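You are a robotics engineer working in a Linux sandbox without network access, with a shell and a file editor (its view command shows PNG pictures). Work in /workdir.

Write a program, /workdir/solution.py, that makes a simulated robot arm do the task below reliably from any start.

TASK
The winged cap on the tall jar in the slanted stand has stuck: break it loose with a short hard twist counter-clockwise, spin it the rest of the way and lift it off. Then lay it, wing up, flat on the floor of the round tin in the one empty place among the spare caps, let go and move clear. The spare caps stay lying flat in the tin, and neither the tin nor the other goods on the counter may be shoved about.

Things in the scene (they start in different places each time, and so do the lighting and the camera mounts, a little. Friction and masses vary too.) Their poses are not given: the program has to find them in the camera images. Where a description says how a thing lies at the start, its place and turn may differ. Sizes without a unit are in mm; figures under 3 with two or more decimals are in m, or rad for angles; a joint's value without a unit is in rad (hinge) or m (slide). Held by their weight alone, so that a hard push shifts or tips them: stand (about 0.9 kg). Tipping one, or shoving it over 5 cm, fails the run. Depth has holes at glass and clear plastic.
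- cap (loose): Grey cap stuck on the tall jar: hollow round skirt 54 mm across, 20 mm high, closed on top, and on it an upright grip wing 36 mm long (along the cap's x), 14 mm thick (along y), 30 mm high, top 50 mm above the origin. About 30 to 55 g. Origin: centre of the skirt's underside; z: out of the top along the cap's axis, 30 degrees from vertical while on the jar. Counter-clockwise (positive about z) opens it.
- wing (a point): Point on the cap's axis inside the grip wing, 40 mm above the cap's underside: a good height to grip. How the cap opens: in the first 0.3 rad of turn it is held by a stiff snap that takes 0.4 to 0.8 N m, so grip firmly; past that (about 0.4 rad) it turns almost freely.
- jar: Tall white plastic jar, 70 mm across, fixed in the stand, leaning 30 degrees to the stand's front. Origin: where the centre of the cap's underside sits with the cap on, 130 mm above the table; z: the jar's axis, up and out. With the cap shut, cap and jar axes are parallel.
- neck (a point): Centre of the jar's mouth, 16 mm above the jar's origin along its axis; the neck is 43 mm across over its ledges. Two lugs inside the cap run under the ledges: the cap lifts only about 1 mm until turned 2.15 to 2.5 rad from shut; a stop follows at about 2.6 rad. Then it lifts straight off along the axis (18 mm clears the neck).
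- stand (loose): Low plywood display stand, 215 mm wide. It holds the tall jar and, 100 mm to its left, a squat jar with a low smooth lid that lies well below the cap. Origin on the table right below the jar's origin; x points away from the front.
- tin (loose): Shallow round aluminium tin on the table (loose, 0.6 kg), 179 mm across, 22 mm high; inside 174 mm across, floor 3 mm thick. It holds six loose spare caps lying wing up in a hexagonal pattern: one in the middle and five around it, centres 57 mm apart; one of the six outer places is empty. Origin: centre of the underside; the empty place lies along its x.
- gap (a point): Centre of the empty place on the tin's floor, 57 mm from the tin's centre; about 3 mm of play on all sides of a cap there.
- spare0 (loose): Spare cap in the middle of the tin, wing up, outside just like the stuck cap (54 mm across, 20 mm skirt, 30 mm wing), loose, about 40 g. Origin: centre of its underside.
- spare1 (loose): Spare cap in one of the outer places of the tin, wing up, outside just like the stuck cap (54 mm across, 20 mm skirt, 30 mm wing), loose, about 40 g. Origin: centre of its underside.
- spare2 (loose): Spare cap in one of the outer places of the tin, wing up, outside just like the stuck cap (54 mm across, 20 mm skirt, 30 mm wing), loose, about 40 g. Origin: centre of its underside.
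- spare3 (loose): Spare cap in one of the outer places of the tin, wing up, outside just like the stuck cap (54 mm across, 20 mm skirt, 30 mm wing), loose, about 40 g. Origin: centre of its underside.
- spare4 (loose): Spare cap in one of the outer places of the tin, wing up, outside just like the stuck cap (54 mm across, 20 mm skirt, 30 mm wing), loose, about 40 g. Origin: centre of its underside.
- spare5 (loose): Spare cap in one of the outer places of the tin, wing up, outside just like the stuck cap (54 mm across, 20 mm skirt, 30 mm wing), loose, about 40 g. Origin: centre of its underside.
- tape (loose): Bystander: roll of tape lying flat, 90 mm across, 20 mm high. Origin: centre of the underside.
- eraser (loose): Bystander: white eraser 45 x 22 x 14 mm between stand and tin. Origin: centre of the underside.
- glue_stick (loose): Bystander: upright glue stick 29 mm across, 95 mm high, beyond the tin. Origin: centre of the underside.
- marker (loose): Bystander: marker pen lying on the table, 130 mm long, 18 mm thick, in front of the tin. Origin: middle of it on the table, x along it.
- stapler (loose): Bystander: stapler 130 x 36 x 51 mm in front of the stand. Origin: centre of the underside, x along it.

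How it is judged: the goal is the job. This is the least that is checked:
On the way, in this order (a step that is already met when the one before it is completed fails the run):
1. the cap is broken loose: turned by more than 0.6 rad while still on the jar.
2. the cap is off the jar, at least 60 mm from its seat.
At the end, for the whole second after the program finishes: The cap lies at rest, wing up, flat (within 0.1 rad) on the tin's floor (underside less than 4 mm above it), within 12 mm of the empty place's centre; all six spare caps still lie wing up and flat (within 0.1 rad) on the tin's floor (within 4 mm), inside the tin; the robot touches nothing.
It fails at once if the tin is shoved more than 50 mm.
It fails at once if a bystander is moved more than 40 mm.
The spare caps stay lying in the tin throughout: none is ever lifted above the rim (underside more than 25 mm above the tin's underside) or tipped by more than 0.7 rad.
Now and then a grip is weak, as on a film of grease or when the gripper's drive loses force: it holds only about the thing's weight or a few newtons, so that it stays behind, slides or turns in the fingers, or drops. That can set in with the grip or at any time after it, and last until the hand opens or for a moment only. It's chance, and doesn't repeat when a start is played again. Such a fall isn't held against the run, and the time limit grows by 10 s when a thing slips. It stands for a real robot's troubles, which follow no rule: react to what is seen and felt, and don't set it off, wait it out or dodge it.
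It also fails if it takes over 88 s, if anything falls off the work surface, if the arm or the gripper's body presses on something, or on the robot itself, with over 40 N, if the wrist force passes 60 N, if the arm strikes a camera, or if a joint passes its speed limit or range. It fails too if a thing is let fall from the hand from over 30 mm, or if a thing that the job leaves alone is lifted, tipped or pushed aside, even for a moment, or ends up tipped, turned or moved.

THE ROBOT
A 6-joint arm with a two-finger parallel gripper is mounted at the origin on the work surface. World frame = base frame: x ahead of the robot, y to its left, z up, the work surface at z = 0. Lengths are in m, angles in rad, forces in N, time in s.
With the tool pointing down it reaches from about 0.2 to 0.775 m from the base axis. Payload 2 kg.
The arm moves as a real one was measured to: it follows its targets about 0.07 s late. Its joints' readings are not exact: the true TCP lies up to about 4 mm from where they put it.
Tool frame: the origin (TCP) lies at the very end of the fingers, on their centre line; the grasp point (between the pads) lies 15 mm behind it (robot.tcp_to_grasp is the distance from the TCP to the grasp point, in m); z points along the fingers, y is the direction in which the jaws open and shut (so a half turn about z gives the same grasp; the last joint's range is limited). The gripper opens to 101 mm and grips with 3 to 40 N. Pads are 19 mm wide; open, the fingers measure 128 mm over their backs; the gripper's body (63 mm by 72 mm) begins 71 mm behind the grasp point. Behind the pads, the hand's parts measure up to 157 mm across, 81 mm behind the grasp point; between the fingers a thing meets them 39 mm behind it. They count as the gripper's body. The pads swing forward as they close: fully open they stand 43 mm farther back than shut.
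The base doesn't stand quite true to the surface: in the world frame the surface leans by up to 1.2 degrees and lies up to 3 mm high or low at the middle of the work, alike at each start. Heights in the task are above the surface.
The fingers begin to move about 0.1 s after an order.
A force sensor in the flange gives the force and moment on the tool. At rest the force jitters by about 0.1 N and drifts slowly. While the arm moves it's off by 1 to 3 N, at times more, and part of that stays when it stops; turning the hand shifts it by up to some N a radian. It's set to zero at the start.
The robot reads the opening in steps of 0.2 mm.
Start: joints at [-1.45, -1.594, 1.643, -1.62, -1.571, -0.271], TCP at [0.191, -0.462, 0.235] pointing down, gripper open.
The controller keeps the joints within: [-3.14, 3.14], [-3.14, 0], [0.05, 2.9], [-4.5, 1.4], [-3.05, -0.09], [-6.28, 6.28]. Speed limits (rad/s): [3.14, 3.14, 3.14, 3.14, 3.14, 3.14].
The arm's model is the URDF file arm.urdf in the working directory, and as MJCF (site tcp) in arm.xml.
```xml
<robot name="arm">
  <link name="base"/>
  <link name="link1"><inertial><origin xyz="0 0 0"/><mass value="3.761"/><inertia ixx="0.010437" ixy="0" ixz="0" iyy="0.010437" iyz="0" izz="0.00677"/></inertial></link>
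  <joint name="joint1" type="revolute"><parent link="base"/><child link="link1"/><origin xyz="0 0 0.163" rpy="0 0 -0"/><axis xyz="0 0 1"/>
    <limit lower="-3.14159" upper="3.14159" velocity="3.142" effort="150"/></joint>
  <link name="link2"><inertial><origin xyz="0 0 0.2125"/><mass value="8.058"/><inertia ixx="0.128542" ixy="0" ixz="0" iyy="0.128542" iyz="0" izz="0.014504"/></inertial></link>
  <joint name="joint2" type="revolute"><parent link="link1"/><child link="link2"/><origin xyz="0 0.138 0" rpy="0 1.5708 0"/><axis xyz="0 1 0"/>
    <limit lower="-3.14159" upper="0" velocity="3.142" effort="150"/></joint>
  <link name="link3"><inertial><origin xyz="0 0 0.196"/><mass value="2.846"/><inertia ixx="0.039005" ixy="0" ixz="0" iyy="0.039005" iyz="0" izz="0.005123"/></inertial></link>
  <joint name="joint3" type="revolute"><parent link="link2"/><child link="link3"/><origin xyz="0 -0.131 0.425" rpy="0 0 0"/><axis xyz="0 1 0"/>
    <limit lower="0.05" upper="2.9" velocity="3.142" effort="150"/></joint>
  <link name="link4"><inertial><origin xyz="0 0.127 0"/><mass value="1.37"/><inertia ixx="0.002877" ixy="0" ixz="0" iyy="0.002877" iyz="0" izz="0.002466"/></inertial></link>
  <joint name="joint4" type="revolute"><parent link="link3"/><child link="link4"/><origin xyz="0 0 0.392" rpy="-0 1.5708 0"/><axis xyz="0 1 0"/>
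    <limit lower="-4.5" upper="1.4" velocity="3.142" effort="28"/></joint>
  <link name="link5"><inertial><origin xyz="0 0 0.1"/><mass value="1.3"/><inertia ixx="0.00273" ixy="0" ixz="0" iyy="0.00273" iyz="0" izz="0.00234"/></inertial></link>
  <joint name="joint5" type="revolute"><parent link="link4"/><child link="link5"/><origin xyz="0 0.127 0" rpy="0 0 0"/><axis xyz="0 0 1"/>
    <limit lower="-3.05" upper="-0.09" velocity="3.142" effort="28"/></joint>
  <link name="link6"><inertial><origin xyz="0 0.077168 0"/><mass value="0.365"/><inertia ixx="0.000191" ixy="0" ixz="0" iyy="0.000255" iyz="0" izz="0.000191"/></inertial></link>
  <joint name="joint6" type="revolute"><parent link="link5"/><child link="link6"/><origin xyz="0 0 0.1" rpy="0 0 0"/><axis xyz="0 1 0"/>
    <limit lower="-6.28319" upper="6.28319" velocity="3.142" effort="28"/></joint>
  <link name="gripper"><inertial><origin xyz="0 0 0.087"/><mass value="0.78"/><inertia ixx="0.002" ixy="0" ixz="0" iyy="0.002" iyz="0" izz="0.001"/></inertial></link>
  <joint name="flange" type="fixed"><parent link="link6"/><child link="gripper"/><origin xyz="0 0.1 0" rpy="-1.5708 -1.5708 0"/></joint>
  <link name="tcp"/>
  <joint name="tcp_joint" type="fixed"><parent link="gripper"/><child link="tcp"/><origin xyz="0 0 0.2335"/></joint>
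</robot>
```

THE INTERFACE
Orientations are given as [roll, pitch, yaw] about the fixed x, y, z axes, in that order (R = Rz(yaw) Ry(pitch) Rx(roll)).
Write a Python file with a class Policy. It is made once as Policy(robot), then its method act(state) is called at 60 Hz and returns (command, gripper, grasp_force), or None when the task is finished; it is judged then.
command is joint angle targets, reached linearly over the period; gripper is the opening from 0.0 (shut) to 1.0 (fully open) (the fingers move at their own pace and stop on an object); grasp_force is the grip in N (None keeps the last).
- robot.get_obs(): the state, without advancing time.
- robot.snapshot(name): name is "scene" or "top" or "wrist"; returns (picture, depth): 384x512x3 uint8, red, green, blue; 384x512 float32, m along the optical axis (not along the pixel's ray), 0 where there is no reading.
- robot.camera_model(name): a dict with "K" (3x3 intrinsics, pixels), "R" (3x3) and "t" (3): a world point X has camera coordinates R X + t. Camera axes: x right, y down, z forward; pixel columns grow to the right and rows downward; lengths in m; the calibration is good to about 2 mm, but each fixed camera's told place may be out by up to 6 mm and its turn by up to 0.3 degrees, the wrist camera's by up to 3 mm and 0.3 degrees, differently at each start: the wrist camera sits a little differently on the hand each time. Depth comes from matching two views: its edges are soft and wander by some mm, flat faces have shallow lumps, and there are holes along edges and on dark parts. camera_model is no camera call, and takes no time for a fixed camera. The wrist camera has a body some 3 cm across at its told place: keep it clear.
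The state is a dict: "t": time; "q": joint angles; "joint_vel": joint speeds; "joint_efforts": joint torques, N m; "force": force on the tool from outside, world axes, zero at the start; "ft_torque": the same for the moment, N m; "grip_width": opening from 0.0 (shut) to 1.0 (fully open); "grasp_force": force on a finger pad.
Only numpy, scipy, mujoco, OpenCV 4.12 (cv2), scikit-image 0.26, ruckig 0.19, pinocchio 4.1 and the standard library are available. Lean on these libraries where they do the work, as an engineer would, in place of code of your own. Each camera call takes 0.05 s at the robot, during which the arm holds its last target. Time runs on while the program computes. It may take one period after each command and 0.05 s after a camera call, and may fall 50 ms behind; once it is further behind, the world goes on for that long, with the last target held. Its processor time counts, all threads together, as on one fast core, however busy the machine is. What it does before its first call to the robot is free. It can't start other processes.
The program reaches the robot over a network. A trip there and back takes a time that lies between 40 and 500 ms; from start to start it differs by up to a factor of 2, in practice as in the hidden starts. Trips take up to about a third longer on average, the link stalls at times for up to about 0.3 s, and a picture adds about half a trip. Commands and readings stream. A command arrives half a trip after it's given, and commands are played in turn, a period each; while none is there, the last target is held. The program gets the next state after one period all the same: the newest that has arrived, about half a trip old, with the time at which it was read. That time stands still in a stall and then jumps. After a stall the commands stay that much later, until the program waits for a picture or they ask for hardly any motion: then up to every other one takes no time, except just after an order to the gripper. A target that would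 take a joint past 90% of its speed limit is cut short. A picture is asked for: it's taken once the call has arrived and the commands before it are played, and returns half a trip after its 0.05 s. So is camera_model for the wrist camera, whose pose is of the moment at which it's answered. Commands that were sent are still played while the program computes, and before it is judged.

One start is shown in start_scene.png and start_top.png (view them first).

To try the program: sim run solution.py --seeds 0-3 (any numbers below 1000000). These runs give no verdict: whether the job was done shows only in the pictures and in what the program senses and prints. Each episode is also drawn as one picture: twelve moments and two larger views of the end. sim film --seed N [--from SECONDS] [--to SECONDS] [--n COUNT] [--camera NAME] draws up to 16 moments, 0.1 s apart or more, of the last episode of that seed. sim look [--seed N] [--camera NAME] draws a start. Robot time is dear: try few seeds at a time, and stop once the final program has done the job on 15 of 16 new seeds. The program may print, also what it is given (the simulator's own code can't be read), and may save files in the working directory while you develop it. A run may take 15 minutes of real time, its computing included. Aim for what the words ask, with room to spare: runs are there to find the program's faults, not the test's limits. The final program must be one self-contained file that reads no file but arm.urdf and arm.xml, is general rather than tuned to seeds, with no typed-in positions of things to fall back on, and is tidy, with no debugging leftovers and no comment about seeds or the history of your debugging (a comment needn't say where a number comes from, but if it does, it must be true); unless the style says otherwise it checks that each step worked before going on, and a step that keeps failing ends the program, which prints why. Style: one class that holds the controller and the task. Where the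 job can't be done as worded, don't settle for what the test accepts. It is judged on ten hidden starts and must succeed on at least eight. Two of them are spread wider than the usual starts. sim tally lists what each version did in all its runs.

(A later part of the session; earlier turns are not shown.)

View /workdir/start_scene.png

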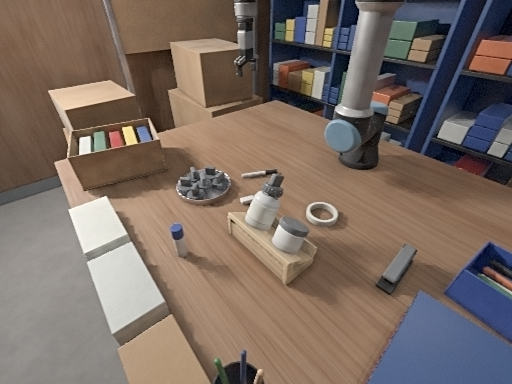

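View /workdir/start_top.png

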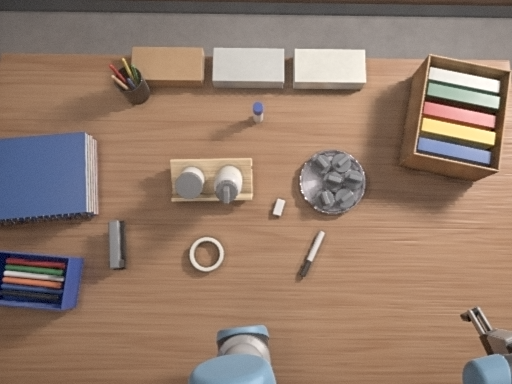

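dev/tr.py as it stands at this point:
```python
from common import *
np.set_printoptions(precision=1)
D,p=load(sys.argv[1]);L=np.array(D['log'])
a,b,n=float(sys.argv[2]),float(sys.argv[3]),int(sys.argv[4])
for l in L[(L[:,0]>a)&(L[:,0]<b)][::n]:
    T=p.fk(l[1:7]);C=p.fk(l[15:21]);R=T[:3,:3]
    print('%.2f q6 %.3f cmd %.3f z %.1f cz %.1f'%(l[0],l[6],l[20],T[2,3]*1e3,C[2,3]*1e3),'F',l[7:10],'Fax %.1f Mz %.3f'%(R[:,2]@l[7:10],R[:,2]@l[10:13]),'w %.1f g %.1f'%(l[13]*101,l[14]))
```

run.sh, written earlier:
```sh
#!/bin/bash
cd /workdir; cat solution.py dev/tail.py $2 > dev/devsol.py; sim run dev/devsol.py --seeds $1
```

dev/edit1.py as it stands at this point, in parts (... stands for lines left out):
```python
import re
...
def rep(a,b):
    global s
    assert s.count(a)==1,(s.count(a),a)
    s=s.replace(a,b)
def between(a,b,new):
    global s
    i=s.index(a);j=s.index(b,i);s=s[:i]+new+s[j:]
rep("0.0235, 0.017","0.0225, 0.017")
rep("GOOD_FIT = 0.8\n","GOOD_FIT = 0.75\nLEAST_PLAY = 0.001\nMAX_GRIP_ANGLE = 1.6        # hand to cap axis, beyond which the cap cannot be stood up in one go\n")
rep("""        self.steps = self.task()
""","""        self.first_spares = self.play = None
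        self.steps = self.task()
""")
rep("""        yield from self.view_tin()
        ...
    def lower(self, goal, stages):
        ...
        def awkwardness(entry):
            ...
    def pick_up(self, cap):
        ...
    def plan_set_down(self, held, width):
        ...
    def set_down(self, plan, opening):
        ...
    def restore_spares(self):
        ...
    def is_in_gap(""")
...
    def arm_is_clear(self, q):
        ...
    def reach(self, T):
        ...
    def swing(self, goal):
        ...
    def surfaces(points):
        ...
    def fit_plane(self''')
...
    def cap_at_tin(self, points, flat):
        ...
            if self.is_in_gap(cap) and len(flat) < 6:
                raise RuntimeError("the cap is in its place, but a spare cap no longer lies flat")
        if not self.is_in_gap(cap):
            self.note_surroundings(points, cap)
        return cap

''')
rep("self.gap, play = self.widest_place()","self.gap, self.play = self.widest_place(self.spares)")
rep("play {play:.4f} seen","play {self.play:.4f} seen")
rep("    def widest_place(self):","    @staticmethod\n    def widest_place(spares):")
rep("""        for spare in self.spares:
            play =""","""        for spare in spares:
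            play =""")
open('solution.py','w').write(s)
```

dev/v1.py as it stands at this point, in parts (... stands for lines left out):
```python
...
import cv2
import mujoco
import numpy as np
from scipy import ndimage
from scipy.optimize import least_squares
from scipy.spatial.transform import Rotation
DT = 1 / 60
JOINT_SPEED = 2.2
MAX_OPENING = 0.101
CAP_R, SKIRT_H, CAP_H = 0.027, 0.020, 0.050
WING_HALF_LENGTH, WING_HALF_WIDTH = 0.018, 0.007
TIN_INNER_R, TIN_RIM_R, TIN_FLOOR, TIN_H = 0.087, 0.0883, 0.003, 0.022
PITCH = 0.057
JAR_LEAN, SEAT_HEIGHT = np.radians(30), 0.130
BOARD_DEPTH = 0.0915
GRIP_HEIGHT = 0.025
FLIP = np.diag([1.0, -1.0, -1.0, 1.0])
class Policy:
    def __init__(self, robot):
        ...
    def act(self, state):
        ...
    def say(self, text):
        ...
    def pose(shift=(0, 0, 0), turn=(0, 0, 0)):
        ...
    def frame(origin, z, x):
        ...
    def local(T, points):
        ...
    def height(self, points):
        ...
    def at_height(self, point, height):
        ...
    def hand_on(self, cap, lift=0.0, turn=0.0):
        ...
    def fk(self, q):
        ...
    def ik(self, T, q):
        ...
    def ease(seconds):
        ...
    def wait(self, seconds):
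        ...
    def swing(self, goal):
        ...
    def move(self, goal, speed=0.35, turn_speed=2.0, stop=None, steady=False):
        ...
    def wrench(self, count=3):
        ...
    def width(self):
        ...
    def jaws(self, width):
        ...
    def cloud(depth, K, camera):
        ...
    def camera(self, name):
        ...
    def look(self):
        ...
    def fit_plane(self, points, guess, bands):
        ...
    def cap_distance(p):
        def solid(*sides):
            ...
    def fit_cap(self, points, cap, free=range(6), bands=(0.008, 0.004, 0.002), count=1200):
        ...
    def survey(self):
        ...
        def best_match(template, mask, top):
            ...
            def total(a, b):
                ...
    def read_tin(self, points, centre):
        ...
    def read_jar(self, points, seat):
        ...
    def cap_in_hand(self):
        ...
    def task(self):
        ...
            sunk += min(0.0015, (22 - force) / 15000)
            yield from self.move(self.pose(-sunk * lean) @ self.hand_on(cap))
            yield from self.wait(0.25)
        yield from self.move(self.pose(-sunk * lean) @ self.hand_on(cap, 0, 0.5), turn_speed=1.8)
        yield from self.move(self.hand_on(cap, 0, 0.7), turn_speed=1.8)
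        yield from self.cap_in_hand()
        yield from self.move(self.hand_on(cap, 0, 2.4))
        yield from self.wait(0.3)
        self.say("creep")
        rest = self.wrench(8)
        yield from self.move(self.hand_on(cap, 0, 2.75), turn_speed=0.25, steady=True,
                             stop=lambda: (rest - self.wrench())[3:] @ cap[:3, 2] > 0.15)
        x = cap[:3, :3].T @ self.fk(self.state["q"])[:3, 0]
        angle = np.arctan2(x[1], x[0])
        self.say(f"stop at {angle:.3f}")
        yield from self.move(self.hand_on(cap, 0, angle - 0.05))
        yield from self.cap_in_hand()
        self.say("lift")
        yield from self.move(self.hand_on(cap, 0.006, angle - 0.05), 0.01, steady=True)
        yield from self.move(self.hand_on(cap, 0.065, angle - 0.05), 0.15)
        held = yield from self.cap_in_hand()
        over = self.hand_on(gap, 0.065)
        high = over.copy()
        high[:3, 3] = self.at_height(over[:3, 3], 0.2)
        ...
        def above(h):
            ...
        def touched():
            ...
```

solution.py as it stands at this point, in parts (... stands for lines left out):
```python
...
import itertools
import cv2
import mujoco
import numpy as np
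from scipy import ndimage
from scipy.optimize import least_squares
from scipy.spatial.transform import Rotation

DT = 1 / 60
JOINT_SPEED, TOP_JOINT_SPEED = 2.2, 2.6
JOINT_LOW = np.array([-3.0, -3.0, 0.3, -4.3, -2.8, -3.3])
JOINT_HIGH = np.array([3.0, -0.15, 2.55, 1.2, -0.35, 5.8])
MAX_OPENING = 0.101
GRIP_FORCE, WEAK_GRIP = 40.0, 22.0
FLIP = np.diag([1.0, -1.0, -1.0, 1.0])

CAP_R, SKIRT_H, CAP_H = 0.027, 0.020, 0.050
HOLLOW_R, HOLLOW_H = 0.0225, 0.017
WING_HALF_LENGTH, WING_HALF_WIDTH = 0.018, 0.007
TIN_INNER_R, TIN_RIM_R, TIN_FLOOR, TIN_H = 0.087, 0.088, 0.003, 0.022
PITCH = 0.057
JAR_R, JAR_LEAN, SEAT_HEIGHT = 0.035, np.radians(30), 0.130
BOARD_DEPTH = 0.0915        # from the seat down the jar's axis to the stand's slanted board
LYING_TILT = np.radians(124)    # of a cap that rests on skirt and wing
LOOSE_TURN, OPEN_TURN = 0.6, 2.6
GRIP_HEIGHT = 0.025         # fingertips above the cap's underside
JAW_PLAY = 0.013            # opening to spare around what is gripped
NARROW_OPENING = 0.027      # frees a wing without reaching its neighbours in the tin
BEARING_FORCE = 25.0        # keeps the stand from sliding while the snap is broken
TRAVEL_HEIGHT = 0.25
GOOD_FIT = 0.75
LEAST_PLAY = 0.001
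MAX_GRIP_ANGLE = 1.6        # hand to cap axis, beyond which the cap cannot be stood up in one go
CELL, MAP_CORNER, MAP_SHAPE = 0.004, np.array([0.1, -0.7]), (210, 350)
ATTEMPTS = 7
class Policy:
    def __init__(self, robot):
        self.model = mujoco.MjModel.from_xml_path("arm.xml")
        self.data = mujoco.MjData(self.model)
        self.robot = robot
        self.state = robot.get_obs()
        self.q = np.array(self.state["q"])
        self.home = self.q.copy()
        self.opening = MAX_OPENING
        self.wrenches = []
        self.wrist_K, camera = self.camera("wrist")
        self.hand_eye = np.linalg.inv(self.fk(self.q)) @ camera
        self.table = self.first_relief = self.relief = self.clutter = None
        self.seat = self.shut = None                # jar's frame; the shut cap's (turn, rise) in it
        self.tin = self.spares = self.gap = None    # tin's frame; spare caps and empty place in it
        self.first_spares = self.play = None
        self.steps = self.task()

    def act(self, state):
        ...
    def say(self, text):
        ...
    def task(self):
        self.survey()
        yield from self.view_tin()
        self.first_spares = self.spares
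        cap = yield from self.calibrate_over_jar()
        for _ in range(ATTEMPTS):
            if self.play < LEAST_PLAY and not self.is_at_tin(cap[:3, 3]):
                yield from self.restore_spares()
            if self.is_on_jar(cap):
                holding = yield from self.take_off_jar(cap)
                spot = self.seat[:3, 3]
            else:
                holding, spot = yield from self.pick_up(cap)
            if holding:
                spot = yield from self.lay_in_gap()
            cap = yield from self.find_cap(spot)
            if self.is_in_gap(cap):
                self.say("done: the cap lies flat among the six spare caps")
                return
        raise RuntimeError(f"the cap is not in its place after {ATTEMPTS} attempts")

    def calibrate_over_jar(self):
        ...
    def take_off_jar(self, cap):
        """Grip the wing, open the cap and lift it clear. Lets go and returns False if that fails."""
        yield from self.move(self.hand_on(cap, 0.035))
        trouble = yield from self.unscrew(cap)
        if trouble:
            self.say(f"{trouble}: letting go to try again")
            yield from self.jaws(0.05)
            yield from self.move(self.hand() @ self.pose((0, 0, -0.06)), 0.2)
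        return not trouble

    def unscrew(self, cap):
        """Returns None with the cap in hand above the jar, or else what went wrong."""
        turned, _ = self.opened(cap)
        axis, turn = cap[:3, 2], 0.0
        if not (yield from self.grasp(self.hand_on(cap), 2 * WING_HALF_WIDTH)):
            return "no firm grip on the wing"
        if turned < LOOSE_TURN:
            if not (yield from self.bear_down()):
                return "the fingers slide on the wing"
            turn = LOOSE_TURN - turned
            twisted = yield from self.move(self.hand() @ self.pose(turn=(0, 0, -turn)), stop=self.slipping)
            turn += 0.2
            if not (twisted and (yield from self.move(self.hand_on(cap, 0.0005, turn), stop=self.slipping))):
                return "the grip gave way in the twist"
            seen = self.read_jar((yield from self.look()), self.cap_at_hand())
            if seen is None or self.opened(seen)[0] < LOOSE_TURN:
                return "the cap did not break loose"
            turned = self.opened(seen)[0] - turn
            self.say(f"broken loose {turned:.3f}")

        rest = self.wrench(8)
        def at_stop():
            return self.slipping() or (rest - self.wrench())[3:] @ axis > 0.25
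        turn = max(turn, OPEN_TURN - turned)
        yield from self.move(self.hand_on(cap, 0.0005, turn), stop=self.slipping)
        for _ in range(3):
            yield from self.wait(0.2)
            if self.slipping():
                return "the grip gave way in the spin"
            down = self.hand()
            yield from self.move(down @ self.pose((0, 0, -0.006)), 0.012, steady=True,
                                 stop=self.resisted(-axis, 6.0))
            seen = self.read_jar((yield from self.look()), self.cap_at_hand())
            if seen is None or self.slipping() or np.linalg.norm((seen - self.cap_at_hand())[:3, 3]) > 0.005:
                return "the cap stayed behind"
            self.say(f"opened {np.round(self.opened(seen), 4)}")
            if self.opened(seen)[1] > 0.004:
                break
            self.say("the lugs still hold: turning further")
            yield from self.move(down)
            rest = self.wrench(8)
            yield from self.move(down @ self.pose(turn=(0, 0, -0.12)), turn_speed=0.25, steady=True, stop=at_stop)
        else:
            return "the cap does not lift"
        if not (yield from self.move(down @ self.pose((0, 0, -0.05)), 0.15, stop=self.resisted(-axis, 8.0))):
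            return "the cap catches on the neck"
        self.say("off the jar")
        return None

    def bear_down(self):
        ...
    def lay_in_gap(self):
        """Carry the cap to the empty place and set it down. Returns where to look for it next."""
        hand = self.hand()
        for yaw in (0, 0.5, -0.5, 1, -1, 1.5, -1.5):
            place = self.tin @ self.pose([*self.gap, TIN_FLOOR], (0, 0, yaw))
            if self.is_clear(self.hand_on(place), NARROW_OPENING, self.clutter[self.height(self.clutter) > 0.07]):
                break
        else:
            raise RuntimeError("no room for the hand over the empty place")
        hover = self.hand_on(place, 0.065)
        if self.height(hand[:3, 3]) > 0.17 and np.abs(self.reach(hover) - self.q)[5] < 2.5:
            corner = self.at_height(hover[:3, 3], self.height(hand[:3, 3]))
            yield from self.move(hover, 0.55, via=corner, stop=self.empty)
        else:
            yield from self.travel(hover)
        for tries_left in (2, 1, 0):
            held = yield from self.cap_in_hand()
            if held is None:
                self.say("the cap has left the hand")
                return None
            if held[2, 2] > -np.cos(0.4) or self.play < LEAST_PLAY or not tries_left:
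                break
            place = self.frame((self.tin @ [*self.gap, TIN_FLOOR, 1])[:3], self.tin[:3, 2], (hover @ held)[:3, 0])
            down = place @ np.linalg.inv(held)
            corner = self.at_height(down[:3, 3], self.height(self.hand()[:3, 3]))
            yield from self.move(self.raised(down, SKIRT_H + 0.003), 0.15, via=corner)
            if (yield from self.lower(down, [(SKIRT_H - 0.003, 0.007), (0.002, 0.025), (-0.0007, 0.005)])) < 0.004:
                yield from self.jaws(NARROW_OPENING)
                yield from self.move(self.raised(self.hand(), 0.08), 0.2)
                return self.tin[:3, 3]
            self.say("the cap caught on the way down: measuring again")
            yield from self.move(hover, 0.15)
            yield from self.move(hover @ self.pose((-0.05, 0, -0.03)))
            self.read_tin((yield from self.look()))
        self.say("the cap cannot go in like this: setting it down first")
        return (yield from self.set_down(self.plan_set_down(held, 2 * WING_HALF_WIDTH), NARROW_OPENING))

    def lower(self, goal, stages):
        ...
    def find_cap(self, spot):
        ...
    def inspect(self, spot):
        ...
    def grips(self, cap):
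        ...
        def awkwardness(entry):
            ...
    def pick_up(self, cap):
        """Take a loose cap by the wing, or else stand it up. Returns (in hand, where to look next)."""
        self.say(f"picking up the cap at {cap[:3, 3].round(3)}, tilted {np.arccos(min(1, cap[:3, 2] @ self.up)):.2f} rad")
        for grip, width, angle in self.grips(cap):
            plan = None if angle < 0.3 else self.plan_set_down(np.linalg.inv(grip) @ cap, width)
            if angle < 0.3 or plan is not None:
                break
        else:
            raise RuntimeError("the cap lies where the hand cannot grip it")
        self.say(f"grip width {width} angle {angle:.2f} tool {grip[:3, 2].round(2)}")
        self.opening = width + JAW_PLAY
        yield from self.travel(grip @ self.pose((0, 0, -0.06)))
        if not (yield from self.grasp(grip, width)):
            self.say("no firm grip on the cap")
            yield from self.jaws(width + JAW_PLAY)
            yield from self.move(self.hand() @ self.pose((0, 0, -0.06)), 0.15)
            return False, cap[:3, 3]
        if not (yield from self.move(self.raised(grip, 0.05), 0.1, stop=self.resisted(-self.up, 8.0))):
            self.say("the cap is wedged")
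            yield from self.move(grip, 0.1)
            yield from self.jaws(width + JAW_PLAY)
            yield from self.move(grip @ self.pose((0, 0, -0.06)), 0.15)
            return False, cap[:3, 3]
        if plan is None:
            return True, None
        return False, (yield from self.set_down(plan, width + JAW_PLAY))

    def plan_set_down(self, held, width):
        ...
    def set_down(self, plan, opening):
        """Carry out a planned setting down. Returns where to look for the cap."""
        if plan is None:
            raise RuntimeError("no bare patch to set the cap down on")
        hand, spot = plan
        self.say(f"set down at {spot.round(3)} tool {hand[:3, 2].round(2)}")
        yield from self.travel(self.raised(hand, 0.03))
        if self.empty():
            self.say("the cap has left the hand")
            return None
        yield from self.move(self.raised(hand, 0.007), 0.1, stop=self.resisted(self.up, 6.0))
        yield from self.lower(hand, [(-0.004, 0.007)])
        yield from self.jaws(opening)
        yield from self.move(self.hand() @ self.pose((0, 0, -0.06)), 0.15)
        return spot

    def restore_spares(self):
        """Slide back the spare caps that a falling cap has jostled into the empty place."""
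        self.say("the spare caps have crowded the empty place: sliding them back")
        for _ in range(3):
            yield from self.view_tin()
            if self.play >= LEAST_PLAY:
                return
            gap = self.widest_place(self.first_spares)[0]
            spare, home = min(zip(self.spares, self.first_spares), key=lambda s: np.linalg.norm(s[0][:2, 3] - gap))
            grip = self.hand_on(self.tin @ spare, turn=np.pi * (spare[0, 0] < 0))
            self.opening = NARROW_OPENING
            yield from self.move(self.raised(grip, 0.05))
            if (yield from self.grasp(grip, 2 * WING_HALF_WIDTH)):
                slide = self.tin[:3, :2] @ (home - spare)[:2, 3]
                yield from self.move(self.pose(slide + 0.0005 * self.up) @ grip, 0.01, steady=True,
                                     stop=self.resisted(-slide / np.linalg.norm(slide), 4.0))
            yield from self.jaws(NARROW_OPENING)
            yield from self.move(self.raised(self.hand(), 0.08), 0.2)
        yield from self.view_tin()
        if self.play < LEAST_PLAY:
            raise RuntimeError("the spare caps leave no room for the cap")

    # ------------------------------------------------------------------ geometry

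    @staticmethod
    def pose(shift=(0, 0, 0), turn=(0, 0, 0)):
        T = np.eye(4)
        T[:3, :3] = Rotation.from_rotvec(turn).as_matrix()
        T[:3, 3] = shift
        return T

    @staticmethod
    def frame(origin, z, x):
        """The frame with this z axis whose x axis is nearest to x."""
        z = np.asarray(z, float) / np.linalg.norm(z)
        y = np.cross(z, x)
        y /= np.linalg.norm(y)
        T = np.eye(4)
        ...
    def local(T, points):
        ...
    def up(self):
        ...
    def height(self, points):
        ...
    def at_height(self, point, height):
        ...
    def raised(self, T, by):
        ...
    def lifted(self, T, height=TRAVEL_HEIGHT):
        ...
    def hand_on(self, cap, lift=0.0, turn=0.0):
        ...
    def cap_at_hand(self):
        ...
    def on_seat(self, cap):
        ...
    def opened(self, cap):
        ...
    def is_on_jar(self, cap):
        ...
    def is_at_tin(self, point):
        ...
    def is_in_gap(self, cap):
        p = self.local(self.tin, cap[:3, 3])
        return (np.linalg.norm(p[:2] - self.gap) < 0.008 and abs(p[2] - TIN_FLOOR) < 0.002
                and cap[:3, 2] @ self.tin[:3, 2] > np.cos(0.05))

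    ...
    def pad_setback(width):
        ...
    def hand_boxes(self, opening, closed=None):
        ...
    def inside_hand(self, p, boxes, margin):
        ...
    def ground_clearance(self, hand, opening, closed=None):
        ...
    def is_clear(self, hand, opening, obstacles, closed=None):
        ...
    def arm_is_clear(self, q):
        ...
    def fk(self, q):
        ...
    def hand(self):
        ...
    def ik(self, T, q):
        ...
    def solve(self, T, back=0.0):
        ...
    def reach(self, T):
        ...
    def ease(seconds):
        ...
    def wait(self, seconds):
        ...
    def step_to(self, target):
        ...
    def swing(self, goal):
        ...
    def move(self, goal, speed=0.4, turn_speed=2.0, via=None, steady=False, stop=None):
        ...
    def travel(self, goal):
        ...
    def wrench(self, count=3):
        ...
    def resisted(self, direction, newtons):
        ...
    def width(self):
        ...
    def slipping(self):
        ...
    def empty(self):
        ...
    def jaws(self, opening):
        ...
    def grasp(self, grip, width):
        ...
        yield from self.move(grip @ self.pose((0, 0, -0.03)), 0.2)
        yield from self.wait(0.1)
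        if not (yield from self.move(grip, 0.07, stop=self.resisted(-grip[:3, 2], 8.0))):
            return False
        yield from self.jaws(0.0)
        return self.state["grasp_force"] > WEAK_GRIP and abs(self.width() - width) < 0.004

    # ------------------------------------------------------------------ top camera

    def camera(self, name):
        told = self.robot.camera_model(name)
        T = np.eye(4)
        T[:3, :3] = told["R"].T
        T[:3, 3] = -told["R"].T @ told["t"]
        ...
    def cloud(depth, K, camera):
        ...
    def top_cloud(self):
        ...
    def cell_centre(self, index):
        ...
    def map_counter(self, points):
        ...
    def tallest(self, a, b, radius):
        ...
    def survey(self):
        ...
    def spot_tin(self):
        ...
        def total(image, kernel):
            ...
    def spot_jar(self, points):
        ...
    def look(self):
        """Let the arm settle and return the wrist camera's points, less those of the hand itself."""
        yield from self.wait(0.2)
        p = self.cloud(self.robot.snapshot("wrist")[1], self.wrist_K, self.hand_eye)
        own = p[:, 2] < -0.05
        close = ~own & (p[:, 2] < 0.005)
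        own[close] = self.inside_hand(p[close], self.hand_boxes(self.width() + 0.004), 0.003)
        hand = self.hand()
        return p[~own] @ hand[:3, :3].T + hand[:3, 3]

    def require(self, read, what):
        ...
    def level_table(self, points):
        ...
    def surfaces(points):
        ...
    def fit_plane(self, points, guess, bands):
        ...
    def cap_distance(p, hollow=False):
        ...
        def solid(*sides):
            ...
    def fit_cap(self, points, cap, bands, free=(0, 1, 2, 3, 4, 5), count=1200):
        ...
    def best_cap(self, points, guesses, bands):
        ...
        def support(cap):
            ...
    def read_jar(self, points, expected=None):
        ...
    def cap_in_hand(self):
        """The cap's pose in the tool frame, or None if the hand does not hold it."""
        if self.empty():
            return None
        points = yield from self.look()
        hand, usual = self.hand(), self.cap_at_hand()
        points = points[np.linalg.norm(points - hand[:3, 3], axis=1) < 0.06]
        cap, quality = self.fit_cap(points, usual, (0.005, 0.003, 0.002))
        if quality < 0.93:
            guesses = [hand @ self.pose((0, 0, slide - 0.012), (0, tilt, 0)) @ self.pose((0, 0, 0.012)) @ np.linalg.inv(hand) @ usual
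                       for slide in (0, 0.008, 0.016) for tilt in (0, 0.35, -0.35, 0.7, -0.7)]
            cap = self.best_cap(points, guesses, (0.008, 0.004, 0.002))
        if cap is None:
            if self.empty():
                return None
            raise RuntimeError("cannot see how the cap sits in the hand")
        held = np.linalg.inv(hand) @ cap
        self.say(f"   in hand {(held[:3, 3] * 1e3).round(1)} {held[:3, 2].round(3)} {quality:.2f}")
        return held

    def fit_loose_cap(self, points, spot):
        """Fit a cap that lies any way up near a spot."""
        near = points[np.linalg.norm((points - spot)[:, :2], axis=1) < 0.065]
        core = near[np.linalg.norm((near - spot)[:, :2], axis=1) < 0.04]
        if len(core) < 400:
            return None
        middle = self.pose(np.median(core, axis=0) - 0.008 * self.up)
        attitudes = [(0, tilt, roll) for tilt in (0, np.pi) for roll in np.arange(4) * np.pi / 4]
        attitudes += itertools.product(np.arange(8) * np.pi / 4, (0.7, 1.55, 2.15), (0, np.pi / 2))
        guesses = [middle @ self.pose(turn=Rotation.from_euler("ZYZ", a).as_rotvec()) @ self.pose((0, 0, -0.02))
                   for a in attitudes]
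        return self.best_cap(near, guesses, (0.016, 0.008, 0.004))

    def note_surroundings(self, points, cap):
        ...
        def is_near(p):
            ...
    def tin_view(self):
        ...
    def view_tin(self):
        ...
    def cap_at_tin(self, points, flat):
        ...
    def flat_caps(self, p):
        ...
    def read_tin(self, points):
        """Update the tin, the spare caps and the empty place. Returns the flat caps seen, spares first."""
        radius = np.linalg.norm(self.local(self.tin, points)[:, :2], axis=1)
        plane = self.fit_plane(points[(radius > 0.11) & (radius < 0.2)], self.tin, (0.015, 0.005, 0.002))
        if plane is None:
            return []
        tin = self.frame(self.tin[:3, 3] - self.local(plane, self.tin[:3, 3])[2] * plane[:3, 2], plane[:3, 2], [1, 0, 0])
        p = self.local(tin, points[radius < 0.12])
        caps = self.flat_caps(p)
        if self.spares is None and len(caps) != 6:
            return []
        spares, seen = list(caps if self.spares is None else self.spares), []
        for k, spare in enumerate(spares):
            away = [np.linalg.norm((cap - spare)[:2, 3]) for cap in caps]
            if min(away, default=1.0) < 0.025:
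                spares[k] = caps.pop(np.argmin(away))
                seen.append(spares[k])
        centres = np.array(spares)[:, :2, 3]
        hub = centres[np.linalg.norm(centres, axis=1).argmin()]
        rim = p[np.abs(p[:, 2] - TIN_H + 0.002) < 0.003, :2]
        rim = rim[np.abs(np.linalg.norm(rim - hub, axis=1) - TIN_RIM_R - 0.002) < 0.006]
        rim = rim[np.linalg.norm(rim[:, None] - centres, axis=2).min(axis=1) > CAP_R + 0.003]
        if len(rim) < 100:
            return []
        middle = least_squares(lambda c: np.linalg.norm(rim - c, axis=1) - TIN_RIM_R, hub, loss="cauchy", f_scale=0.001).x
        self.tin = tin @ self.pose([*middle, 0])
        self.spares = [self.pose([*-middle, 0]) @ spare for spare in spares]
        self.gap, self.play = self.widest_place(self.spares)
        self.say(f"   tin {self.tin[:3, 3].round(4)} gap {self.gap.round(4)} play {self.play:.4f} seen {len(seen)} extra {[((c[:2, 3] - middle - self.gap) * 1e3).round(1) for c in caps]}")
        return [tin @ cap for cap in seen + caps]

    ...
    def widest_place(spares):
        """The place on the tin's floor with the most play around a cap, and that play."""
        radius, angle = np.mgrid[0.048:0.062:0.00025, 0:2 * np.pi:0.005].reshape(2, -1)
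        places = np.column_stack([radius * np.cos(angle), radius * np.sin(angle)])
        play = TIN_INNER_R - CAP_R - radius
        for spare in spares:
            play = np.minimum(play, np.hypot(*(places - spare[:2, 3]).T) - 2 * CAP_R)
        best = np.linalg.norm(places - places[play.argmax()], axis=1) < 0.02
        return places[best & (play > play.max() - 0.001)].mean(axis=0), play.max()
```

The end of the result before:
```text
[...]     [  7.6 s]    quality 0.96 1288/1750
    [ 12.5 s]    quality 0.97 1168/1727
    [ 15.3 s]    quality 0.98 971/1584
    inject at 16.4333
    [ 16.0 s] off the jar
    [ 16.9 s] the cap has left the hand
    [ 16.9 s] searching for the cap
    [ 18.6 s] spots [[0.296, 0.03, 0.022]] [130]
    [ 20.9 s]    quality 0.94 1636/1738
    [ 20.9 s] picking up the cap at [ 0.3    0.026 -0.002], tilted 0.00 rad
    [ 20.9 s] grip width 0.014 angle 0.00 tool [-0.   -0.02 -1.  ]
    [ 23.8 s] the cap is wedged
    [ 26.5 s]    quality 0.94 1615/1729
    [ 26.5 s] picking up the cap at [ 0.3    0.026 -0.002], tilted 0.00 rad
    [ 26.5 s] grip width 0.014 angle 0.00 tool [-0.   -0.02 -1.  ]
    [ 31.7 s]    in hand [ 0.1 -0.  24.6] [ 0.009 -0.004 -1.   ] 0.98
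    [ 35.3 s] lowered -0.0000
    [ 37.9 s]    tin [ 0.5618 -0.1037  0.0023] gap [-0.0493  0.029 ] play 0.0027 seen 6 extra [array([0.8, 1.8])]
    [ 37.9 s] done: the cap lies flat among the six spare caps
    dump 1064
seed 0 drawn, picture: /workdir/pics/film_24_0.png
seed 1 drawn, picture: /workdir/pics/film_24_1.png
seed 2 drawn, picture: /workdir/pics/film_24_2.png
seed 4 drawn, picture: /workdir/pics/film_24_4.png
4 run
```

```bash
cd /workdir; python dev/tr.py 1186 16.7 18 4; python dev/tr.py 1064 22.6 24.2 8; python -c "
import pickle,cv2
D=pickle.load(open('d/r_1186.pkl','rb'));cv2.imwrite('d/a.png',D['snaps'][-1][2][0][...,::-1])"
```

View /workdir/d/a.png

```text
16.73 q6 -0.231 cmd -0.485 z 173.7 cz 140.6 F [-2.1 -1.6  0.2] Fax -0.7 Mz 0.018 w 12.7 g 34.9
16.78 q6 -0.329 cmd -0.540 z 164.0 cz 128.1 F [-1.7 -1.7  0. ] Fax -0.3 Mz 0.013 w 12.7 g 34.9
16.79 q6 -0.341 cmd -0.578 z 162.5 cz 117.4 F [-0.7 -1.2 -0.2] Fax 0.0 Mz 0.008 w 12.7 g 34.9
16.79 q6 -0.341 cmd -0.602 z 162.5 cz 109.1 F [-0.7 -1.2 -0.2] Fax 0.0 Mz 0.008 w 12.7 g 34.9
16.98 q6 -0.497 cmd -0.616 z 136.9 cz 103.8 F [ 0.7  0.9 -2.1] Fax 2.1 Mz -0.010 w 12.7 g 34.8
17.06 q6 -0.513 cmd -0.623 z 134.6 cz 101.3 F [-0.2  2.8  2.8] Fax -2.9 Mz 0.012 w 12.7 g 34.9
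17.12 q6 -0.552 cmd -0.624 z 125.2 cz 100.8 F [-1.   0.9 -1.2] Fax 1.2 Mz 0.014 w 12.7 g 34.8
17.19 q6 -0.584 cmd -0.624 z 115.1 cz 100.8 F [-0.2  0.7 -1. ] Fax 0.9 Mz 0.002 w 12.7 g 34.8
17.26 q6 -0.606 cmd -0.624 z 107.4 cz 100.8 F [ 0.2  1.5 -1.4] Fax 1.3 Mz 0.001 w 12.7 g 34.8
17.32 q6 -0.618 cmd -0.624 z 102.9 cz 100.8 F [-0.2  1.9  0.1] Fax -0.1 Mz 0.020 w 15.8 g 0.0
22.61 q6 -0.979 cmd -0.979 z 52.8 cz 49.1 F [ 5.3 -0.   0.2] Fax -0.2 Mz -0.061 w 27.0 g 0.0
22.75 q6 -0.979 cmd -0.979 z 50.2 cz 41.4 F [4.6 0.6 0.8] Fax -0.8 Mz -0.056 w 27.0 g 0.0
22.88 q6 -0.979 cmd -0.980 z 43.4 cz 32.2 F [ 6.4 -0.5  1.6] Fax -1.6 Mz -0.076 w 27.0 g 0.0
23.02 q6 -0.980 cmd -0.981 z 34.4 cz 25.4 F [5.3 0.7 0.8] Fax -0.8 Mz -0.069 w 27.0 g 0.0
23.15 q6 -0.980 cmd -0.981 z 26.7 cz 23.0 F [ 4.6 -0.   0.5] Fax -0.5 Mz -0.041 w 27.0 g 0.0
23.27 q6 -0.981 cmd -0.981 z 23.4 cz 22.9 F [5.2 0.1 0.8] Fax -0.8 Mz -0.052 w 27.0 g 0.0
23.42 q6 -0.981 cmd -0.981 z 23.0 cz 22.9 F [ 4.5 -0.1  0.5] Fax -0.5 Mz -0.052 w 23.9 g 0.0
23.55 q6 -0.981 cmd -0.981 z 23.2 cz 22.9 F [4.9 0.4 5.8] Fax -5.8 Mz -0.055 w 12.9 g 33.9
23.68 q6 -0.981 cmd -0.981 z 23.2 cz 23.3 F [ 5.6 -0.2  4. ] Fax -4.0 Mz -0.047 w 12.9 g 35.1
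23.82 q6 -0.981 cmd -0.981 z 23.2 cz 26.4 F [ 5.5 -0.3 -0.2] Fax 0.2 Mz -0.063 w 13.2 g 25.2
23.95 q6 -0.981 cmd -0.981 z 25.8 cz 25.1 F [ 5.  -0.1  0.3] Fax -0.3 Mz -0.053 w 13.2 g 24.8
24.08 q6 -0.981 cmd -0.981 z 25.5 cz 23.1 F [4.9 0.  0.1] Fax -0.1 Mz -0.061 w 13.2 g 24.8
```

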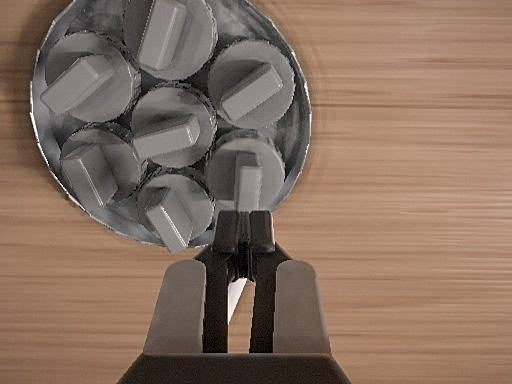

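```bash
cd /workdir; cat > dev/edit2.py <<'E'
exec(open('dev/edit1.py').read().split('rep("0.0235')[0])
rep("GRIP_FORCE, WEAK_GRIP = 40.0, 22.0","GRIP_FORCE, WEAK_GRIP = 40.0, 16.0")
rep("""        hand = self.hand()
        return p[~own] @""","""        hand = self.hand()
        yield
        return p[~own] @""")
between("        if self.empty():\n            return None\n        points = yield from self.look()","    def fit_loose_cap",'''        for _ in range(3):
            points = yield from self.look()
            if self.empty():
                return None
            hand, usual = self.hand(), self.cap_at_hand()
            points = points[np.linalg.norm(points - hand[:3, 3], axis=1) < 0.06]
            cap, quality = self.fit_cap(points, usual, (0.005, 0.003, 0.002))
            if quality < 0.93:
                guesses = [usual @ self.pose((0, 0, 0.037 - slide), (0, tilt, 0)) @ self.pose((0, 0, -0.037))
                           for slide in (0, 0.008, 0.016) for tilt in (0, 0.35, -0.35, 0.7, -0.7)]
                cap = self.best_cap(points, guesses, (0.008, 0.004, 0.002))
            if cap is not None:
                held = np.linalg.inv(hand) @ cap
                self.say(f"   in hand {(held[:3, 3] * 1e3).round(1)} {held[:3, 2].round(3)} {quality:.2f}")
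                return held
        raise RuntimeError("cannot see how the cap sits in the hand")

''')
rep("""        if not (yield from self.grasp(grip, width)):
            self.say("no firm grip on the cap")
            yield from self.jaws(width + JAW_PLAY)
            yield from self.move(self.hand() @ self.pose((0, 0, -0.06)), 0.15)
            return False, cap[:3, 3]
        if not (yield from self.move(self.raised(grip, 0.05), 0.1, stop=self.resisted(-self.up, 8.0))):
            self.say("the cap is wedged")
            yield from self.move(grip, 0.1)
            yield from self.jaws(width + JAW_PLAY)
            yield from self.move(grip @ self.pose((0, 0, -0.06)), 0.15)
            return False, cap[:3, 3]
""","""        yield from self.wait(0.3)
        wedged = self.resisted(-self.up, 7.0)
        lifted = yield from self.grasp(grip, width)
        if lifted and not (yield from self.move(self.raised(grip, 0.05), 0.1, stop=wedged)):
            lifted = False
            yield from self.move(grip, 0.1)
        if not lifted:
            self.say("the cap did not come: letting go to try again")
            yield from self.let_go(width + JAW_PLAY)
            return False, cap[:3, 3]
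""")
rep("""            yield from self.jaws(0.05)
            yield from self.move(self.hand() @ self.pose((0, 0, -0.06)), 0.2)
""","""            yield from self.let_go(0.05)
""")
rep("""                yield from self.jaws(NARROW_OPENING)
                yield from self.move(self.raised(self.hand(), 0.08), 0.2)
""","""                yield from self.let_go(NARROW_OPENING)
""")
rep("""            yield from self.jaws(NARROW_OPENING)
            yield from self.move(self.raised(self.hand(), 0.08), 0.2)
""","""            yield from self.let_go(NARROW_OPENING)
""")
rep("""        yield from self.jaws(opening)
        yield from self.move(self.hand() @ self.pose((0, 0, -0.06)), 0.15)
""","""        yield from self.let_go(opening)
""")
rep("""    # ------------------------------------------------------------------ top camera""",'''    def let_go(self, opening):
        """Open the jaws and back away along the fingers."""
        yield from self.jaws(opening)
        yield from self.move(self.hand() @ self.pose((0, 0, -0.06)), 0.18)

    # ------------------------------------------------------------------ top camera''')
rep("""        self.first_spares = self.play = None
""","""        self.play = None                            # around a cap at the empty place
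        self.first_spares = self.first_gap = None
""")
rep("        self.first_spares = self.spares\n","        self.first_spares, self.first_gap = self.spares, self.gap\n")
rep("""            gap = self.widest_place(self.first_spares)[0]
            spare, home = min(zip(self.spares, self.first_spares), key=lambda s: np.linalg.norm(s[0][:2, 3] - gap))
""","""            spare, home = min(zip(self.spares, self.first_spares),
                              key=lambda pair: np.linalg.norm(pair[0][:2, 3] - self.first_gap))
""")
rep("np.linalg.norm(p[:2] - self.gap) < 0.008","np.linalg.norm(p[:2] - self.first_gap) < 0.008")
rep("self.widest_place(self.spares)","self.widest_place()")
rep("    @staticmethod\n    def widest_place(spares):","    def widest_place(self):")
rep("""        for spare in spares:
            play =""","""        if self.first_gap is not None:
            play[np.linalg.norm(places - self.first_gap, axis=1) > 0.005] = -np.inf
        for spare in self.spares:
            play =""")
rep("            yield from self.move(hover @ self.pose((-0.05, 0, -0.03)))","            yield from self.move(hover @ self.pose((-0.05, 0, -0.03)), via=(hover @ [0, 0, -0.03, 1])[:3])")
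open('solution.py','w').write(s)
E
python dev/edit2.py; sed -i 's/^TABLE = .*/TABLE = {1064: 0.62, 2192: 0.72, 3472: 0.62, 1186: 0.5}/' dev/drop.py
dev/run.sh 0-2,4 dev/drop.py | grep -v -e 'stand yaw' -e offset -e bearing -e broken -e opened -e 'quality 0.9[5-9]'
```

```text
seed 0: ran (52.52 s, 0.53 s of it while the program computed)
  peaks (forces smoothed over 0.04 s; joint_speed as a share of its limit): {'wrist_N': 27.31, 'joint_speed': 0.7}
  printed:
    [  1.8 s]    tin [ 0.593  -0.2194  0.0097] gap [ 0.0514 -0.0248] play 0.0030 seen 6 extra []
    inject at 17.0617
    [ 16.3 s] off the jar
    [ 18.0 s] the cap has left the hand
    [ 18.0 s] searching for the cap
    [ 19.6 s] spots [[0.774, -0.24, 0.037]] [140]
    [ 21.4 s]    quality 0.88 1608/1956
    [ 21.4 s] picking up the cap at [ 0.78  -0.223  0.045], tilted 2.18 rad
    [ 21.4 s] grip width 0.054 angle 1.48 tool [ 0.38  0.5  -0.78]
    [ 27.2 s] set down at [ 0.66  -0.06   0.008] tool [ 0.84 -0.09 -0.54]
    [ 32.7 s] lowered -0.0040
    [ 37.0 s]    quality 0.94 1512/1595
    [ 37.0 s] picking up the cap at [ 0.66  -0.062  0.007], tilted 0.00 rad
    [ 37.0 s] grip width 0.014 angle 0.00 tool [ 0.   -0.02 -1.  ]
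    [ 45.0 s]    in hand [-0.2  0.1 25.5] [ 0.001  0.005 -1.   ] 0.97
    [ 48.4 s] lowered -0.0001
    [ 51.1 s]    tin [ 0.5959 -0.2187  0.0097] gap [ 0.0513 -0.0251] play 0.0030 seen 6 extra [array([-0.6, -0.1])]
    [ 51.1 s] done: the cap lies flat among the six spare caps
    dump 2192
seed 1: ran (59.98 s, 0.92 s of it while the program computed)
  peaks (forces smoothed over 0.04 s; joint_speed as a share of its limit): {'wrist_N': 29.6, 'joint_speed': 0.69}
  printed:
    [  2.0 s]    tin [ 0.5859 -0.1806  0.0082] gap [-0.0568 -0.0075] play 0.0027 seen 6 extra []
    inject at 17.2867
    [ 16.7 s] off the jar
    [ 18.2 s] the cap has left the hand
    [ 18.2 s] searching for the cap
    [ 19.8 s] spots [[0.576, -0.115, 0.062], [0.534, -0.151, 0.032]] [104, 69]
    [ 21.6 s]    tin [ 0.5885 -0.1821  0.0083] gap [-0.0577 -0.0118] play -0.0086 seen 6 extra []
    [ 21.6 s]    strange 292
    [ 21.6 s]    quality 0.74 1328/1911
    [ 22.6 s]    tin [ 0.5884 -0.182   0.0082] gap [-0.0577 -0.0118] play -0.0082 seen 6 extra []
    [ 22.6 s]    strange 292
    [ 22.6 s]    quality 0.73 1218/1790
    [ 23.2 s]    tin [ 0.5884 -0.182   0.0082] gap [-0.0577 -0.0118] play -0.0080 seen 6 extra []
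    [ 23.2 s]    strange 290
    [ 23.2 s]    quality 0.75 1237/1785
    [ 23.2 s] picking up the cap at [ 0.572 -0.139  0.06 ], tilted 1.85 rad
    [ 23.2 s] grip width 0.054 angle 1.13 tool [ 0.02 -0.78 -0.63]
    [ 28.5 s] set down at [ 0.46  -0.22   0.009] tool [ 0.7   0.25 -0.66]
    [ 33.6 s] lowered -0.0007
    [ 37.7 s]    quality 0.94 1587/1847
    [ 37.7 s] the spare caps have crowded the empty place: sliding them back
    [ 39.5 s]    tin [ 0.5885 -0.1822  0.0082] gap [-0.0577 -0.0118] play -0.0088 seen 6 extra []
    [ 46.2 s]    tin [ 0.5885 -0.182   0.0082] gap [-0.0568 -0.007 ] play 0.0027 seen 6 extra []
    [ 46.2 s] picking up the cap at [ 0.465 -0.218  0.008], tilted 0.01 rad
    [ 46.2 s] grip width 0.014 angle 0.00 tool [ 0.   -0.02 -1.  ]
    [ 52.4 s]    in hand [ 0.4 -0.2 25.4] [ 0.002  0.004 -1.   ] 0.98
    [ 55.8 s] lowered -0.0007
    [ 58.5 s]    tin [ 0.5886 -0.1821  0.0082] gap [-0.0568 -0.0072] play 0.0027 seen 6 extra [array([0. , 0.8])]
    [ 58.5 s] done: the cap lies flat among the six spare caps
    dump 3472
seed 2: ran (83.52 s, 1.23 s of it while the program computed)
  peaks (forces smoothed over 0.04 s; joint_speed as a share of its limit): {'wrist_N': 27.0, 'joint_speed': 0.77}
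  printed:
    [  1.9 s]    tin [ 0.5215 -0.1525  0.0068] gap [-0.031  -0.0481] play 0.0028 seen 6 extra []
    [ 15.5 s] the lugs still hold: turning further
    [ 17.2 s] the lugs still hold: turning further
    [ 18.8 s] the lugs still hold: turning further
    [ 19.6 s] the cap does not lift: letting go to try again
    inject at 26.6
    [ 26.1 s] off the jar
    [ 27.5 s] the cap has left the hand
    [ 27.5 s] searching for the cap
    [ 29.1 s] spots [[0.638, 0.16, 0.06], [0.493, -0.195, 0.041]] [244, 125, 27, 18]
    [ 31.8 s]    quality 0.00 358/1623
    [ 34.3 s]    quality 0.72 470/1530
    [ 37.4 s]    tin [ 0.5251 -0.1514  0.0068] gap [-0.0318 -0.0461] play 0.0039 seen 6 extra []
    [ 37.4 s]    strange 259
    [ 37.4 s]    quality 0.90 1259/1611
    [ 37.4 s] picking up the cap at [ 0.476 -0.201  0.043], tilted 1.95 rad
    [ 37.4 s] grip width 0.054 angle 2.18 tool [ 0.17  0.14 -0.97]
    [ 42.2 s] set down at [ 0.42  -0.26   0.009] tool [-0.02 -0.02 -1.  ]
    [ 48.1 s] lowered -0.0020
    [ 52.4 s]    quality 0.88 1568/1990
    [ 52.4 s] picking up the cap at [ 0.422 -0.271  0.043], tilted 2.18 rad
    [ 52.4 s] grip width 0.054 angle 1.83 tool [ 0.27 -0.5  -0.83]
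    [ 57.6 s] set down at [ 0.38  -0.26   0.009] tool [ 0.06 -0.34 -0.94]
    [ 62.3 s] lowered -0.0008
    [ 65.8 s]    quality 0.87 1537/1938
    [ 65.8 s] picking up the cap at [ 0.39  -0.256  0.042], tilted 2.18 rad
    [ 65.8 s] grip width 0.054 angle 1.48 tool [-0.01 -0.68 -0.73]
    [ 71.8 s] set down at [ 0.34  -0.26   0.008] tool [ 0.56  0.62 -0.55]
    [ 77.2 s] lowered -0.0037
    [ 82.0 s]    quality 0.92 1527/1650
    [ 82.0 s] picking up the cap at [ 0.333 -0.262  0.008], tilted 0.01 rad
    [ 82.0 s] giving up: the cap lies where the hand cannot grip it
    dump 1186
seed 4: ran (51.45 s, 0.47 s of it while the program computed)
  peaks (forces smoothed over 0.04 s; joint_speed as a share of its limit): {'wrist_N': 24.58, 'joint_speed': 0.7}
  printed:
    [  1.9 s]    tin [ 0.5596 -0.1038  0.0021] gap [-0.0492  0.0292] play 0.0027 seen 6 extra []
    inject at 16.6033
    [ 16.0 s] off the jar
    [ 17.6 s] the cap has left the hand
    [ 17.6 s] searching for the cap
    [ 19.3 s] spots [[0.457, 0.139, 0.027]] [165]
    [ 22.1 s]    quality 0.90 1252/1718
    [ 22.1 s] picking up the cap at [0.447 0.138 0.031], tilted 2.17 rad
    [ 22.1 s] grip width 0.054 angle 1.31 tool [-0.75  0.22 -0.63]
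    [ 27.5 s] set down at [ 0.5    0.22  -0.004] tool [-0.28  0.78 -0.55]
    [ 32.5 s] lowered 0.0034
    [ 37.2 s]    quality 0.93 1769/1895
    [ 37.2 s] picking up the cap at [ 0.498  0.22  -0.004], tilted 0.00 rad
    [ 37.2 s] grip width 0.014 angle 0.00 tool [ 0.   -0.02 -1.  ]
    [ 44.1 s]    in hand [-0.4 -0.  24.8] [ 0.012  0.    -1.   ] 0.98
    [ 47.3 s] lowered 0.0002
    [ 50.0 s]    tin [ 0.5614 -0.1037  0.0021] gap [-0.049   0.0291] play 0.0029 seen 6 extra [array([-0.2,  0.8])]
    [ 50.0 s] done: the cap lies flat among the six spare caps
    dump 1064
seed 0 drawn, picture: /workdir/pics/film_28_0.png
seed 1 drawn, picture: /workdir/pics/film_28_1.png
seed 2 drawn, picture: /workdir/pics/film_28_2.png
seed 4 drawn, picture: /workdir/pics/film_28_4.png
4 run
```

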